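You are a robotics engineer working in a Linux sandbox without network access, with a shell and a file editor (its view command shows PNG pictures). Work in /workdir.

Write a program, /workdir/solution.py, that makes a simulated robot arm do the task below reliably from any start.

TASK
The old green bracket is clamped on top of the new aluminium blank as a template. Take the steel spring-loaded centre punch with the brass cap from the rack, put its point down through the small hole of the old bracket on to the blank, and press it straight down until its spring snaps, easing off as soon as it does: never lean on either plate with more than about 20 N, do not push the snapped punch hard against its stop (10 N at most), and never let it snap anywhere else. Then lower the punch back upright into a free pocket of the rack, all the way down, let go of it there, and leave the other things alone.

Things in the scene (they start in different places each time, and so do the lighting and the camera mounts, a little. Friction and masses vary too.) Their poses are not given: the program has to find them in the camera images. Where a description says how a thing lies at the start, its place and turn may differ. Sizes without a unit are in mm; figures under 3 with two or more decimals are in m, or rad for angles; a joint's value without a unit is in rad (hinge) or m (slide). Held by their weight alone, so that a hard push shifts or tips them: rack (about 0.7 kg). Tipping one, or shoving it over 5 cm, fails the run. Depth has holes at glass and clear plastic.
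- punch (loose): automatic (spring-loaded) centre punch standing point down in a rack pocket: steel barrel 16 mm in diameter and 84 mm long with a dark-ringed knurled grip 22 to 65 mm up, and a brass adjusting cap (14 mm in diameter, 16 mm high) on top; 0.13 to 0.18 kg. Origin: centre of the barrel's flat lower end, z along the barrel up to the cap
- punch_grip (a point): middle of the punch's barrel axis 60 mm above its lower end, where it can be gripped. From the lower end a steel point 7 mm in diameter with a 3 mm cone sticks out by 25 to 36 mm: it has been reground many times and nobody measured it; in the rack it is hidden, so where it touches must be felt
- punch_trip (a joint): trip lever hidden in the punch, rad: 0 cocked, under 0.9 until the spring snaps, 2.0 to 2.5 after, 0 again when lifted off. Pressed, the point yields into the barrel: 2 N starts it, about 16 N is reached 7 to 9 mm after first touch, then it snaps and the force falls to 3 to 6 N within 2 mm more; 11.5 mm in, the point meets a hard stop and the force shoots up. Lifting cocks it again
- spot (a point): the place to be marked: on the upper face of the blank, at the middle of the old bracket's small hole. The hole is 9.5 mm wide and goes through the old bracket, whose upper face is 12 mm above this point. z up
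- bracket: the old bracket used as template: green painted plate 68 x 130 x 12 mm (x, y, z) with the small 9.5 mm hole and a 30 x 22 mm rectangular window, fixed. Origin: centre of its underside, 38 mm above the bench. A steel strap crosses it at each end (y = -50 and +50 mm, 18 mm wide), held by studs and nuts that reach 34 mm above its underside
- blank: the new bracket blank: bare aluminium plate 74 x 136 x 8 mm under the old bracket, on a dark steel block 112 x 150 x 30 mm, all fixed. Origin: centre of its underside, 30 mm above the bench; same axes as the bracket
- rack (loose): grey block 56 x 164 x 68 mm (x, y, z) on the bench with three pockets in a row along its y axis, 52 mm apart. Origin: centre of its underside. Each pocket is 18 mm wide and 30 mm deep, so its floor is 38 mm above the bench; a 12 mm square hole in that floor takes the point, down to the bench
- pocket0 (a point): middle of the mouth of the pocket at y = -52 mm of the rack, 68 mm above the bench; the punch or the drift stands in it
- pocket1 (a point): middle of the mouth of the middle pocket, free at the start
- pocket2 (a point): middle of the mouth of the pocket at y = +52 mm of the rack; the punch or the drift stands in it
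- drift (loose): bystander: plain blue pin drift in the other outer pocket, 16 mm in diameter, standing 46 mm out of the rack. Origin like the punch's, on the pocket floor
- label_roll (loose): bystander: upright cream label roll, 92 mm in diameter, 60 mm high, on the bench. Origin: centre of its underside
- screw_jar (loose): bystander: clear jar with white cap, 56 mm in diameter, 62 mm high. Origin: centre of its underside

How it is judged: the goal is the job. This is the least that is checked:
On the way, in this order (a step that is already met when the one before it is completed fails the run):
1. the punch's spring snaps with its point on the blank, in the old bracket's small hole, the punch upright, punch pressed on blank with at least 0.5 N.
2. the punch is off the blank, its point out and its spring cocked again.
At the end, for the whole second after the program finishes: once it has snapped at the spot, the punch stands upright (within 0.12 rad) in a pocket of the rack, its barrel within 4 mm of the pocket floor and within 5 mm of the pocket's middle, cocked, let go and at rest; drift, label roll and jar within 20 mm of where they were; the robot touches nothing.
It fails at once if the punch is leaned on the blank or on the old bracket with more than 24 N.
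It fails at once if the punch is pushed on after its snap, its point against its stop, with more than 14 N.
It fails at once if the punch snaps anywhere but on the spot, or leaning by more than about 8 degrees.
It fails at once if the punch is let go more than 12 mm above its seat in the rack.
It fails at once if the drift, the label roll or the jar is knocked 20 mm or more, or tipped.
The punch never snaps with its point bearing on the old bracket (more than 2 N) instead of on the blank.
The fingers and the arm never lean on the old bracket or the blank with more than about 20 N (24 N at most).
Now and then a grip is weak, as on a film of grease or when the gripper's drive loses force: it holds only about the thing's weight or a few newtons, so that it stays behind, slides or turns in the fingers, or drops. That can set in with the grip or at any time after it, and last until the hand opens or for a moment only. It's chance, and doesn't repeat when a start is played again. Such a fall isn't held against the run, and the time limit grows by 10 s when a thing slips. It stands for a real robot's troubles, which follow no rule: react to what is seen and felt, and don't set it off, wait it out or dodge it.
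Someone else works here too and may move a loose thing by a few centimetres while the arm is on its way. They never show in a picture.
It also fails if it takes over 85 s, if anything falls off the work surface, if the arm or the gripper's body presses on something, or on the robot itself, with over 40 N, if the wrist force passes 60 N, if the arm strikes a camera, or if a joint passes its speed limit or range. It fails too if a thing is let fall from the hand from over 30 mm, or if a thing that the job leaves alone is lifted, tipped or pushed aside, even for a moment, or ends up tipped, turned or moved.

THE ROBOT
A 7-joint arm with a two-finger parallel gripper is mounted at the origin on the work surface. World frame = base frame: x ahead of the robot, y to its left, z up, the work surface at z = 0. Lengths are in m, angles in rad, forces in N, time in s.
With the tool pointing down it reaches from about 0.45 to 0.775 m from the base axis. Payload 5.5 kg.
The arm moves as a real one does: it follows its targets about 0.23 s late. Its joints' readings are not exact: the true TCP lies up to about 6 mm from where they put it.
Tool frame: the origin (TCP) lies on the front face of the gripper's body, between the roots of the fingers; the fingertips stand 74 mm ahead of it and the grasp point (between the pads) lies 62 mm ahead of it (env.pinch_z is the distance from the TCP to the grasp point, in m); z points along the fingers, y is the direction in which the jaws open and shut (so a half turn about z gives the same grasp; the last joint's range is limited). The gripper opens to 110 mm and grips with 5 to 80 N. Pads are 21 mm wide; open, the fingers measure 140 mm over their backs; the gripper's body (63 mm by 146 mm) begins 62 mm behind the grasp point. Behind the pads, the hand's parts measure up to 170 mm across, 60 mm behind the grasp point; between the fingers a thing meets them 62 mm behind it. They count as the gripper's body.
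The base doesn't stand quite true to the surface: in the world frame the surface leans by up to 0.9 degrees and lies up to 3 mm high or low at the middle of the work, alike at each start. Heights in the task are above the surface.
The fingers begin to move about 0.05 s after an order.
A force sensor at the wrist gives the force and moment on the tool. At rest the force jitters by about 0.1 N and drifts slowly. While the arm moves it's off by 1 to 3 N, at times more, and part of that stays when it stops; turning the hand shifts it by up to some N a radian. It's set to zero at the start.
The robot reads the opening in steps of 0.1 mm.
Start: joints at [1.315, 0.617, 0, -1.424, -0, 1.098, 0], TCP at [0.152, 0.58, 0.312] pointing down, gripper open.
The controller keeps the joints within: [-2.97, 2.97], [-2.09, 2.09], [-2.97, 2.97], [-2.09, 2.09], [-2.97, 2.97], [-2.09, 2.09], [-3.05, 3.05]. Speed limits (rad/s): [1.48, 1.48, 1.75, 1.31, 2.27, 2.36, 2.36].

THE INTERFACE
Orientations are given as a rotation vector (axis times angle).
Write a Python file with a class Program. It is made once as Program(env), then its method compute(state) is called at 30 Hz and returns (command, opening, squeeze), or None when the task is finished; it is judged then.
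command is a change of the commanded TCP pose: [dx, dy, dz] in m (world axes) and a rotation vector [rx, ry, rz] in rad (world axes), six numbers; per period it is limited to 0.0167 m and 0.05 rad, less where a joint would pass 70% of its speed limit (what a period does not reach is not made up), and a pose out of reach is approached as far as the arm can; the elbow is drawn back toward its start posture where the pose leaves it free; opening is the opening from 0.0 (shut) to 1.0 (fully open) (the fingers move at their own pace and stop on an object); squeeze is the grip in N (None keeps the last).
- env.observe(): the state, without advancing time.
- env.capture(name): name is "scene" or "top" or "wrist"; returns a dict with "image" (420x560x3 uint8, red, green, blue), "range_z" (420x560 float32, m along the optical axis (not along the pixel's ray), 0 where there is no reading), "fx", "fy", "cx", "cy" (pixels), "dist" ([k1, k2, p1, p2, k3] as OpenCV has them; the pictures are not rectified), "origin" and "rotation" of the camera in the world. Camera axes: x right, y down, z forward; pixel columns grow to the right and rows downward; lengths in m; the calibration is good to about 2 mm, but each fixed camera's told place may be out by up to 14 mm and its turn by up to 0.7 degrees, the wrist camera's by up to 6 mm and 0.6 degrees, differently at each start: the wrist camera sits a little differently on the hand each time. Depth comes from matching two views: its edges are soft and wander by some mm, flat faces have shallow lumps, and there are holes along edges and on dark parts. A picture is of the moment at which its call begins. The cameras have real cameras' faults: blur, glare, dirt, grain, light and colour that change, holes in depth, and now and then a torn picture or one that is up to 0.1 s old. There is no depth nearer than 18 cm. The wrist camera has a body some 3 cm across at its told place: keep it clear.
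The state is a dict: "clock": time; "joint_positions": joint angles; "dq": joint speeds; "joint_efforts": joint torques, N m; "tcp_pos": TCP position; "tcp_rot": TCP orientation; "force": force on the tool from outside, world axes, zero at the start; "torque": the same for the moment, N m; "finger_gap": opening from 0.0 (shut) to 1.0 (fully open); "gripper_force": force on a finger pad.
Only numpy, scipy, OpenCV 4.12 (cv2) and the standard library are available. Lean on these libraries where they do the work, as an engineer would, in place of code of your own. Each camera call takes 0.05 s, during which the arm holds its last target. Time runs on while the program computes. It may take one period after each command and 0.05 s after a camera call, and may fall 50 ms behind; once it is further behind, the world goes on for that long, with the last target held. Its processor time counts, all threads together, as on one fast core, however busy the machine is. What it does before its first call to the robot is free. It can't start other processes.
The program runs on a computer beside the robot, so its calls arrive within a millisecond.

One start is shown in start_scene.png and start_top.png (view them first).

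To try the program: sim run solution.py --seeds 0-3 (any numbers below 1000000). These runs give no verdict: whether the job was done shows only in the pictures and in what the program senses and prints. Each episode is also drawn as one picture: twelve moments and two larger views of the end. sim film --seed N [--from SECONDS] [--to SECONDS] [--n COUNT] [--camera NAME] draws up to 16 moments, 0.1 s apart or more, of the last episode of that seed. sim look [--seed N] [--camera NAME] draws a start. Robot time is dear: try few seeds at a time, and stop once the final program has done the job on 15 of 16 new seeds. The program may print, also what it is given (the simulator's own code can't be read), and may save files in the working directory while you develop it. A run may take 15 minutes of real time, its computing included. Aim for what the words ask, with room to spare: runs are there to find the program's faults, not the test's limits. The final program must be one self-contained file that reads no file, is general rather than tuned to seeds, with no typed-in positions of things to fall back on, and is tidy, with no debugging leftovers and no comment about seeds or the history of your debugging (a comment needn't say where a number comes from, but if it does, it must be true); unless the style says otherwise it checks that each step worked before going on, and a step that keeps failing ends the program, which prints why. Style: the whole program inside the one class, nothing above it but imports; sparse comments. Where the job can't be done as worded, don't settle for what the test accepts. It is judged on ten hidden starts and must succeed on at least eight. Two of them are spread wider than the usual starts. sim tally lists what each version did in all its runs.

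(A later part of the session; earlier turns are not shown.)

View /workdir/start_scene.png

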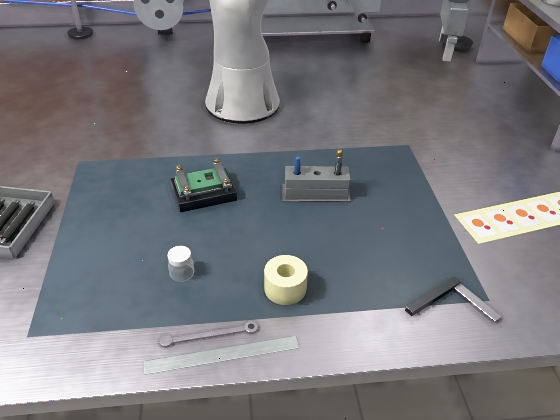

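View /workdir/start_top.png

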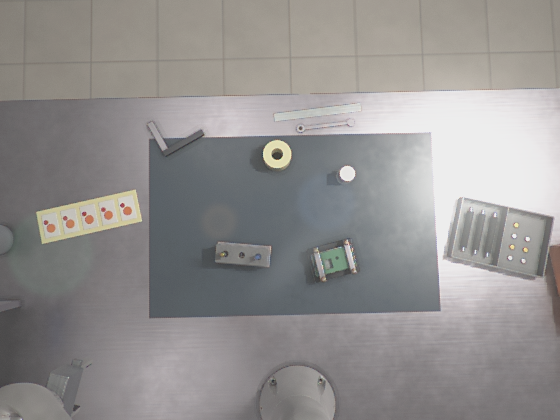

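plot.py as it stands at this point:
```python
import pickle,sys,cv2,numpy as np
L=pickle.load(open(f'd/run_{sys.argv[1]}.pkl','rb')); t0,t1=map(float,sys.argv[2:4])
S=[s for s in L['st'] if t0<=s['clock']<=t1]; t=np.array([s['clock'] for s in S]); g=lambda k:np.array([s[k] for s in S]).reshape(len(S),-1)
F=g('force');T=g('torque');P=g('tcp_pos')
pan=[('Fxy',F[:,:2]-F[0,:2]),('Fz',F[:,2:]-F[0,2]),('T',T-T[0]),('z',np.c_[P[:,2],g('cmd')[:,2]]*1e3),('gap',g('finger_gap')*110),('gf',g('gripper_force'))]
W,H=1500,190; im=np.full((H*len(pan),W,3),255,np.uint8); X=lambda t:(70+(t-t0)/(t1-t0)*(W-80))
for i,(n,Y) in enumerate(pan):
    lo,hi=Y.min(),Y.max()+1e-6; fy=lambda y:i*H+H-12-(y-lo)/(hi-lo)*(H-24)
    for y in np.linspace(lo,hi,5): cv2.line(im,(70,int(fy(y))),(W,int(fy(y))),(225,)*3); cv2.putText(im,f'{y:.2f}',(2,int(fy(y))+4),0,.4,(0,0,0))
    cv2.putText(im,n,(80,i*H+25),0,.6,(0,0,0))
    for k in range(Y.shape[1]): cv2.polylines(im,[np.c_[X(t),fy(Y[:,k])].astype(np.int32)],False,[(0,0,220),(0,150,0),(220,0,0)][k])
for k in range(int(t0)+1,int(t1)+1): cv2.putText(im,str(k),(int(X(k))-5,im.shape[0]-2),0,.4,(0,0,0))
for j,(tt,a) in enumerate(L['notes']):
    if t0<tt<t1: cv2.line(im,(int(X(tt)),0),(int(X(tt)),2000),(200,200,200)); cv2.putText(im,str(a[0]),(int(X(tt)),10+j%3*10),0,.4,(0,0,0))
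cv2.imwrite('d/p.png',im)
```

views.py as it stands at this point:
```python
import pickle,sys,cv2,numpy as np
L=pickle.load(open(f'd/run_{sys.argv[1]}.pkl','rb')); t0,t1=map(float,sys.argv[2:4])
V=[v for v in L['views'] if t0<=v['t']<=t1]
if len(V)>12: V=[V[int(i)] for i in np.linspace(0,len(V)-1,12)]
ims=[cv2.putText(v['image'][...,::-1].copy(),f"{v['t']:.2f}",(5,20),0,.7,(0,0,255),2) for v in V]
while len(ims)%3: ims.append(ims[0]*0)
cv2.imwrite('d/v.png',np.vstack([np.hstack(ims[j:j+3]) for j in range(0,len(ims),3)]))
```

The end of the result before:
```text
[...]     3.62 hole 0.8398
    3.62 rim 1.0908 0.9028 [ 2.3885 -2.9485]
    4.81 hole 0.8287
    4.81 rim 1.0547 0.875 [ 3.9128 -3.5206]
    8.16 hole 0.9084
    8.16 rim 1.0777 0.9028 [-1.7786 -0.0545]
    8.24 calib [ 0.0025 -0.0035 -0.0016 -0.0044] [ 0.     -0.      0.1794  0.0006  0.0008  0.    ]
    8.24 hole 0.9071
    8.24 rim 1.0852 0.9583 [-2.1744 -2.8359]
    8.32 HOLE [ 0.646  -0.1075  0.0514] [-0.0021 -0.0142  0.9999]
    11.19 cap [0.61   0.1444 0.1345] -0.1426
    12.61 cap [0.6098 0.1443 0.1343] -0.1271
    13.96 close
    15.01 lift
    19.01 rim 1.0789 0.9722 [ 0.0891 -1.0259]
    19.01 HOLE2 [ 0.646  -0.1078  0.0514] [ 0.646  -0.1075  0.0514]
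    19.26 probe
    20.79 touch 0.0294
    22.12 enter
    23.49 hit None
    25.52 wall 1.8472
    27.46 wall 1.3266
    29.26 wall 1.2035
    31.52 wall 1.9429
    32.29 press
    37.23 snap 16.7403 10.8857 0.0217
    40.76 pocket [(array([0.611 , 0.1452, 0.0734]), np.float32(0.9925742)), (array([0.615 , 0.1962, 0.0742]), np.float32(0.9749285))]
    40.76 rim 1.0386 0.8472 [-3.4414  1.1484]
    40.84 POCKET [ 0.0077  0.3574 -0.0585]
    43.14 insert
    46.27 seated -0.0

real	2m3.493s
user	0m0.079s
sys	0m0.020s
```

```bash
cd /workdir; python3 plot.py 0 14 52; python3 views.py 0 11 60
```

View /workdir/d/p.png

View /workdir/d/v.png

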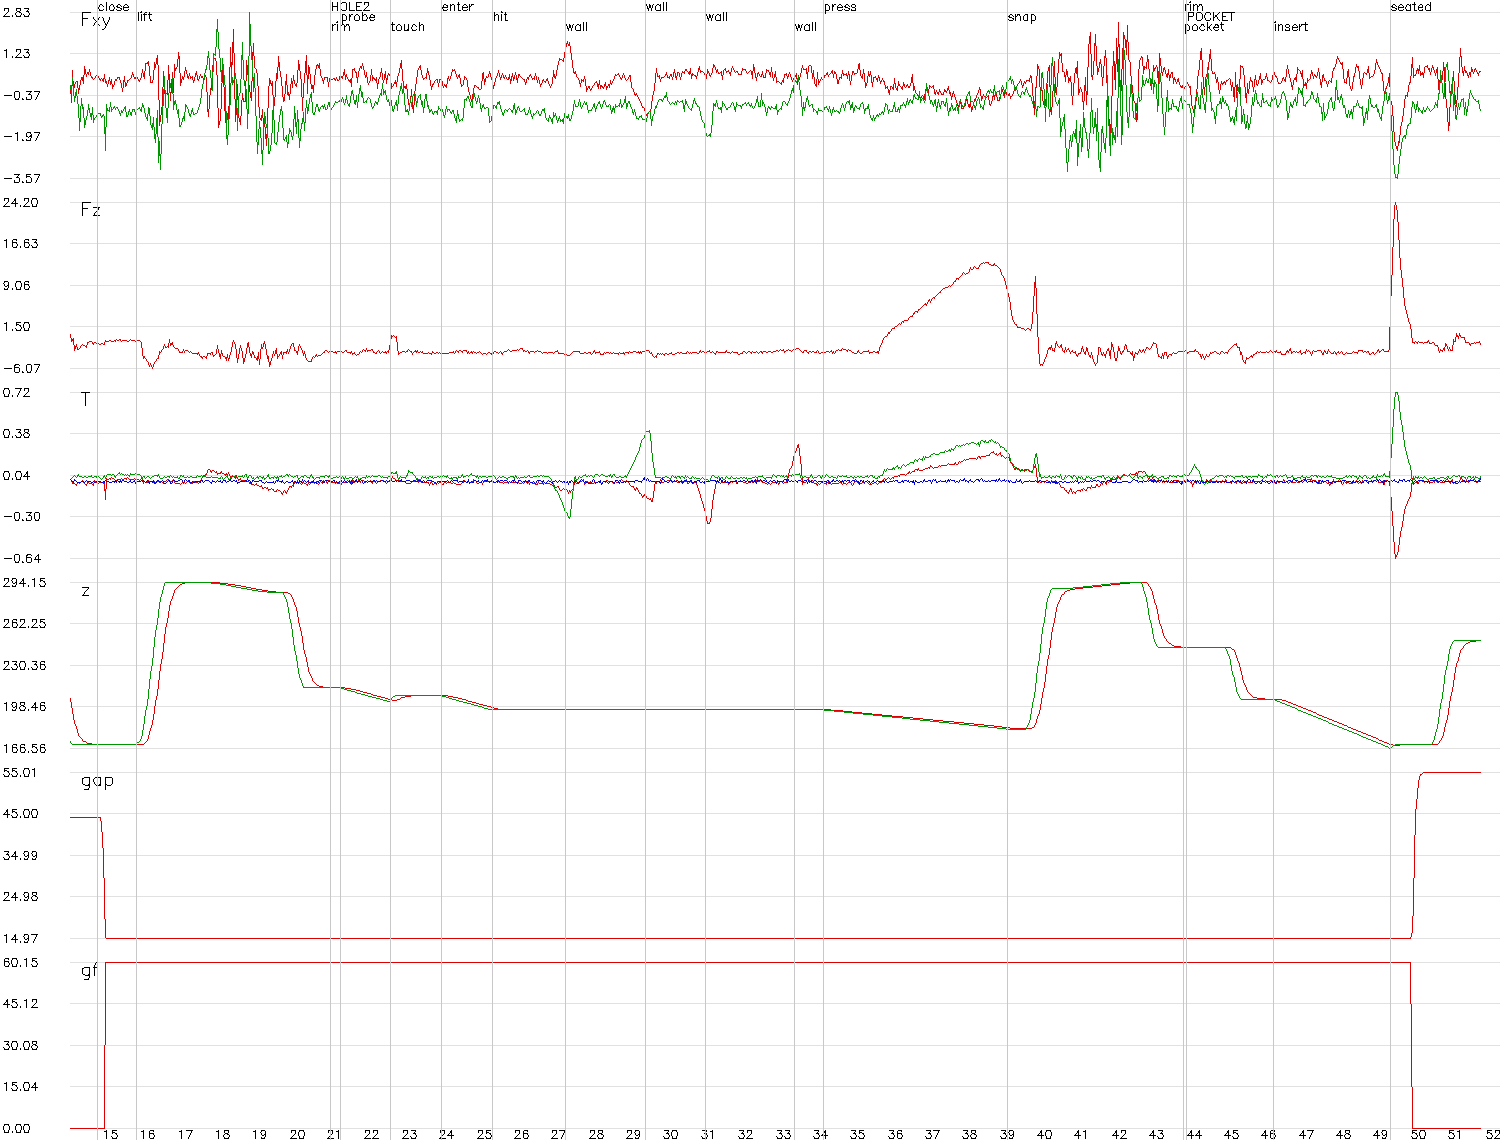

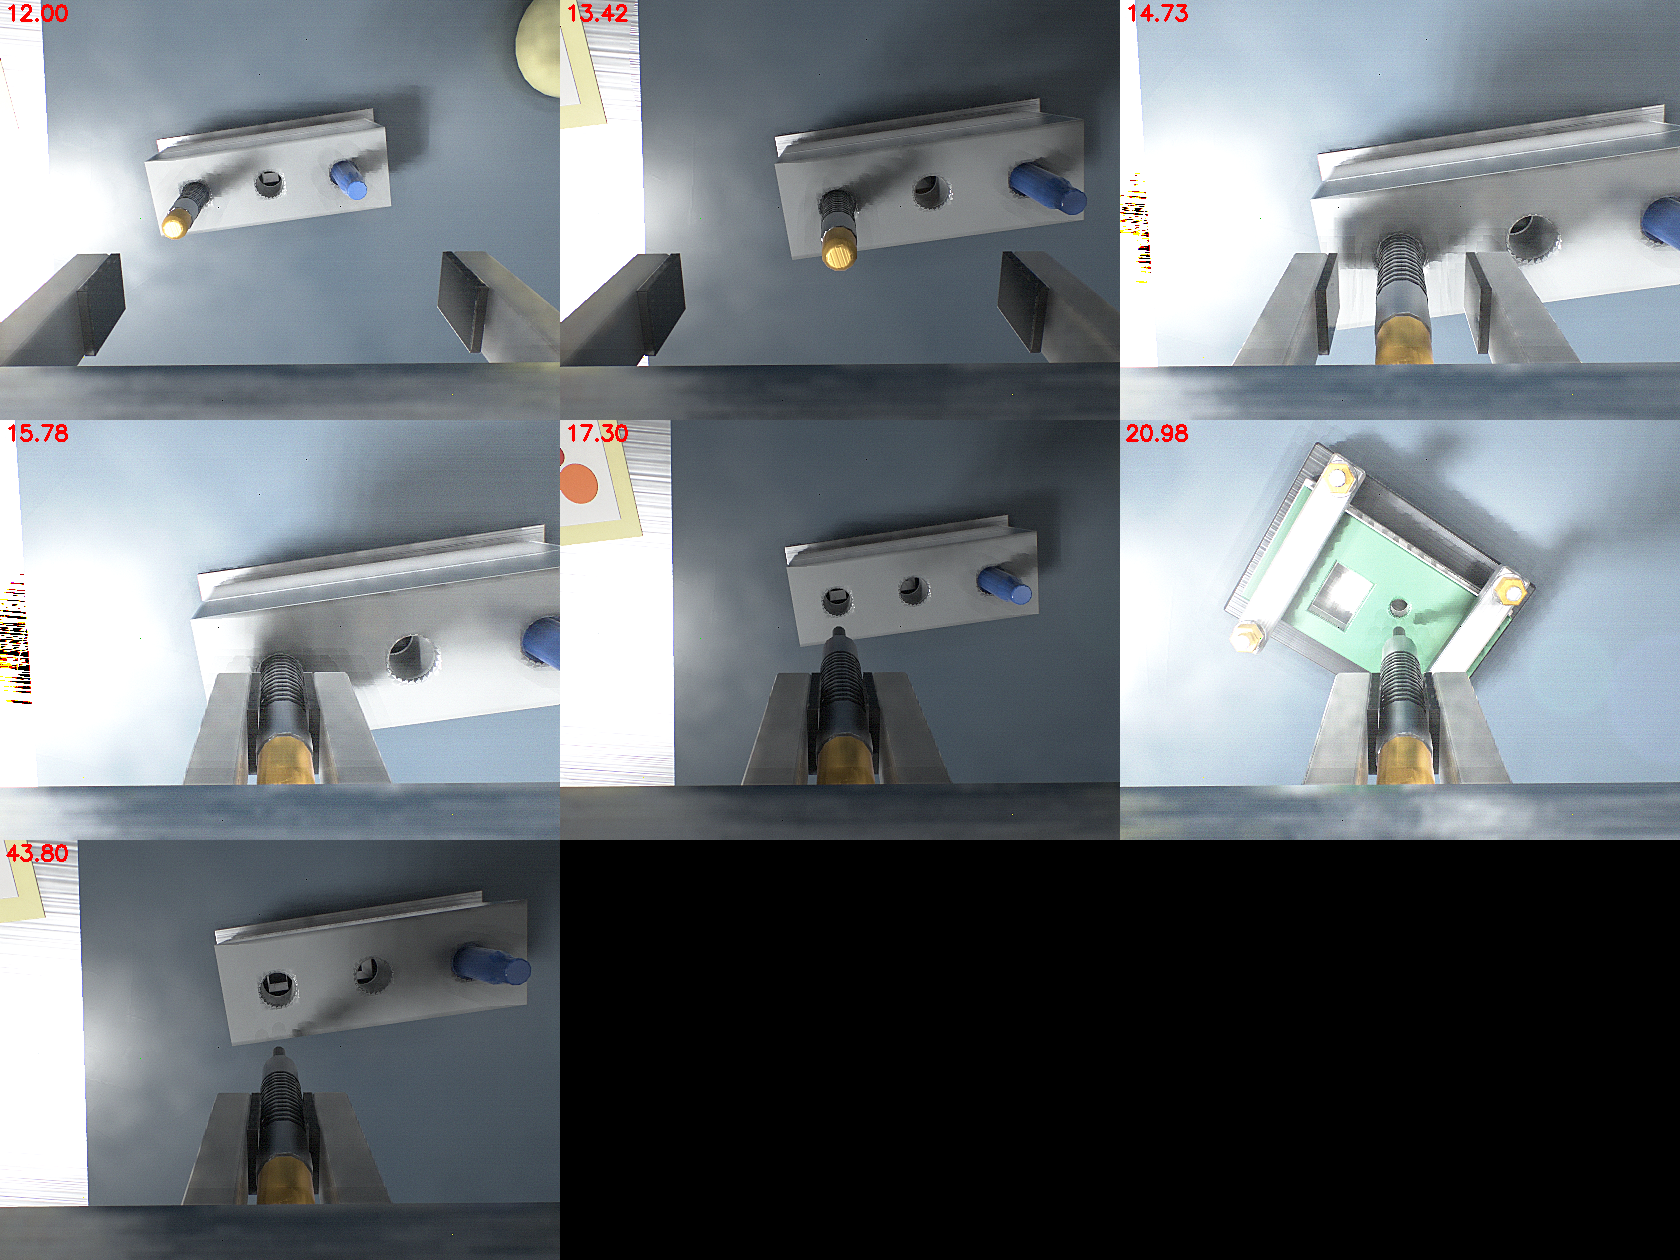

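```bash
cd /workdir; cat > a.py <<'E'
import pickle,cv2,numpy as np
from scipy.spatial.transform import Rotation as R
np.set_printoptions(precision=3,suppress=True,linewidth=200)
ims=[]
for sd in (0,1):
    L=pickle.load(open(f'd/run_{sd}.pkl','rb')); N={a[0]:t for t,a in L['notes']}
    S=[s for s in L['st'] if N['press']<s['clock']<N['snap']+1]
    f0=S[0]['force'][2]; z0=next(s for s in S if s['force'][2]-f0>1.2)['tcp_pos'][2]
    print(' '.join(f"{(z0-s['tcp_pos'][2])*1e3:.2f}:{s['force'][2]-f0:.1f}" for i,s in enumerate(S) if s['tcp_pos'][2]<z0+3e-4 and (i%3==0 or s['clock']>N['snap']-.5)))
    S=[s for s in L['st'] if N['hit']<s['clock']<N['press']]
    F=np.array([s['force'] for s in S]);T=np.array([s['torque'] for s in S]); print('lever',1/np.polyfit(T[:,1],F[:,0],1)[0],1/np.polyfit(T[:,0],F[:,1],1)[0], T[:15].std(0))
    S=[s for s in L['st'] if N['seated']-.1<s['clock']<N['seated']+.5]; print([(round(s['tcp_pos'][2]*1e3,2).item(),round(s['force'][2],1).item()) for s in S])
    for v in L['views'][-3:]:
        d=cv2.applyColorMap((np.clip((v['depth']-.17)/.08,0,1)*255).astype(np.uint8),cv2.COLORMAP_JET); d[v['depth']==0]=0
        ims.append(cv2.resize(np.vstack([v['image'][180:370,240:325,::-1],d[180:260,240:325]]),None,fx=3.4,fy=3.4,interpolation=0))
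cv2.imwrite('d/z.png',np.hstack(ims))
A=[];b=[]
for s in L['st'][::10]:
    q=s['joint_positions']; r1=R.from_euler('ZY',q[:2]); r2=r1*R.from_euler('ZY',[q[2],-q[3]]); r3=r2*R.from_euler('ZYZ',q[4:])
    A.append(np.c_[[0,0,1],r1.apply([0,0,1]),r2.apply([0,0,1]),r3.apply([0,0,1])]); b.append(s['tcp_pos'])
print(np.linalg.lstsq(np.vstack(A),np.hstack(b),rcond=None)[:2],(r3.inv()*R.from_rotvec(s['tcp_rot'])).as_rotvec())
E
python3 a.py
```

View /workdir/d/z.png

```text
-0.08:1.0 0.16:2.6 0.43:3.6 0.71:4.3 0.99:4.7 1.27:5.2 1.56:5.4 1.84:5.8 2.12:6.5 2.40:7.0 2.68:7.8 2.96:8.2 3.24:8.9 3.52:9.5 3.80:10.0 4.09:10.3 4.37:10.9 4.65:11.6 4.93:12.0 5.21:12.2 5.50:13.0 5.78:13.6 6.06:14.6 6.34:14.4 6.63:15.4 6.91:15.7 7.20:15.3 7.49:16.2 7.78:16.3 8.07:16.0 8.17:16.0 8.27:15.9 8.37:15.9 8.47:16.1 8.58:15.9 8.68:15.7 8.79:15.6 8.89:15.4 9.00:15.1 9.11:14.3 9.22:14.0 9.34:13.5 9.46:12.5 9.58:12.0 9.71:11.2 9.84:9.7 9.98:8.5 10.11:7.1 10.22:6.2 10.32:5.4 10.40:5.1 10.46:5.0 10.51:4.6 10.54:4.5 10.57:4.4 10.59:4.4 10.60:4.4 10.61:4.2 10.62:4.0 10.62:4.2 10.63:4.3 10.62:4.1 10.57:4.0 10.34:4.3 9.78:5.9 8.71:11.7 7.01:13.8 4.76:9.9 1.95:4.4
lever -0.2642499033116239 0.2765075872391512 [0.007 0.009 0.006]
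[(169.89, -1.5), (169.49, -0.9), (169.1, 6.6), (168.93, 14.4), (168.81, 20.5), (168.72, 24.6), (168.68, 25.7), (168.7, 23.9), (168.76, 20.5), (168.83, 17.3), (168.9, 14.0), (168.96, 11.1), (169.01, 9.1), (169.04, 7.4), (169.07, 6.3), (169.09, 5.1), (169.11, 4.3)]
-0.18:0.2 0.08:1.9 0.32:2.8 0.59:3.1 0.87:3.7 1.15:4.4 1.43:5.1 1.70:5.4 1.98:6.1 2.26:7.3 2.54:7.2 2.81:7.5 3.09:8.1 3.37:9.0 3.65:9.5 3.92:10.2 4.20:10.5 4.48:11.3 4.76:11.8 5.04:12.2 5.32:12.6 5.60:13.2 5.88:14.0 6.16:14.1 6.44:14.7 6.72:14.8 7.00:15.5 7.29:15.9 7.57:15.9 7.86:16.1 8.16:16.4 8.25:16.3 8.35:15.9 8.45:15.9 8.56:15.9 8.66:16.0 8.77:15.9 8.87:16.2 8.98:15.6 9.09:15.6 9.20:14.8 9.32:14.5 9.44:13.4 9.57:12.9 9.70:11.7 9.83:10.7 9.98:9.3 10.12:8.1 10.27:6.9 10.39:5.9 10.50:5.0 10.58:4.6 10.64:4.5 10.69:4.1 10.72:4.0 10.75:4.2 10.76:4.0 10.78:4.1 10.79:3.9 10.79:3.8 10.80:3.9 10.80:3.8 10.80:3.7 10.74:3.8 10.52:3.5 9.97:5.4 8.91:11.9 7.18:14.5 4.89:9.3 2.08:4.4
lever -0.24314887940210375 0.2831060691678749 [0.008 0.006 0.009]
[(165.54, -1.5), (165.14, -1.2), (164.75, 5.5), (164.54, 15.5), (164.42, 21.9), (164.32, 26.6), (164.27, 28.0), (164.29, 26.4), (164.35, 23.0), (164.43, 19.0), (164.5, 15.3), (164.57, 12.4), (164.62, 10.3), (164.66, 7.8), (164.69, 6.7), (164.72, 5.2), (164.74, 4.5)]
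(array([0.36, 0.42, 0.4 , 0.21]), array([0.])) [-0.  0. -0.]
```

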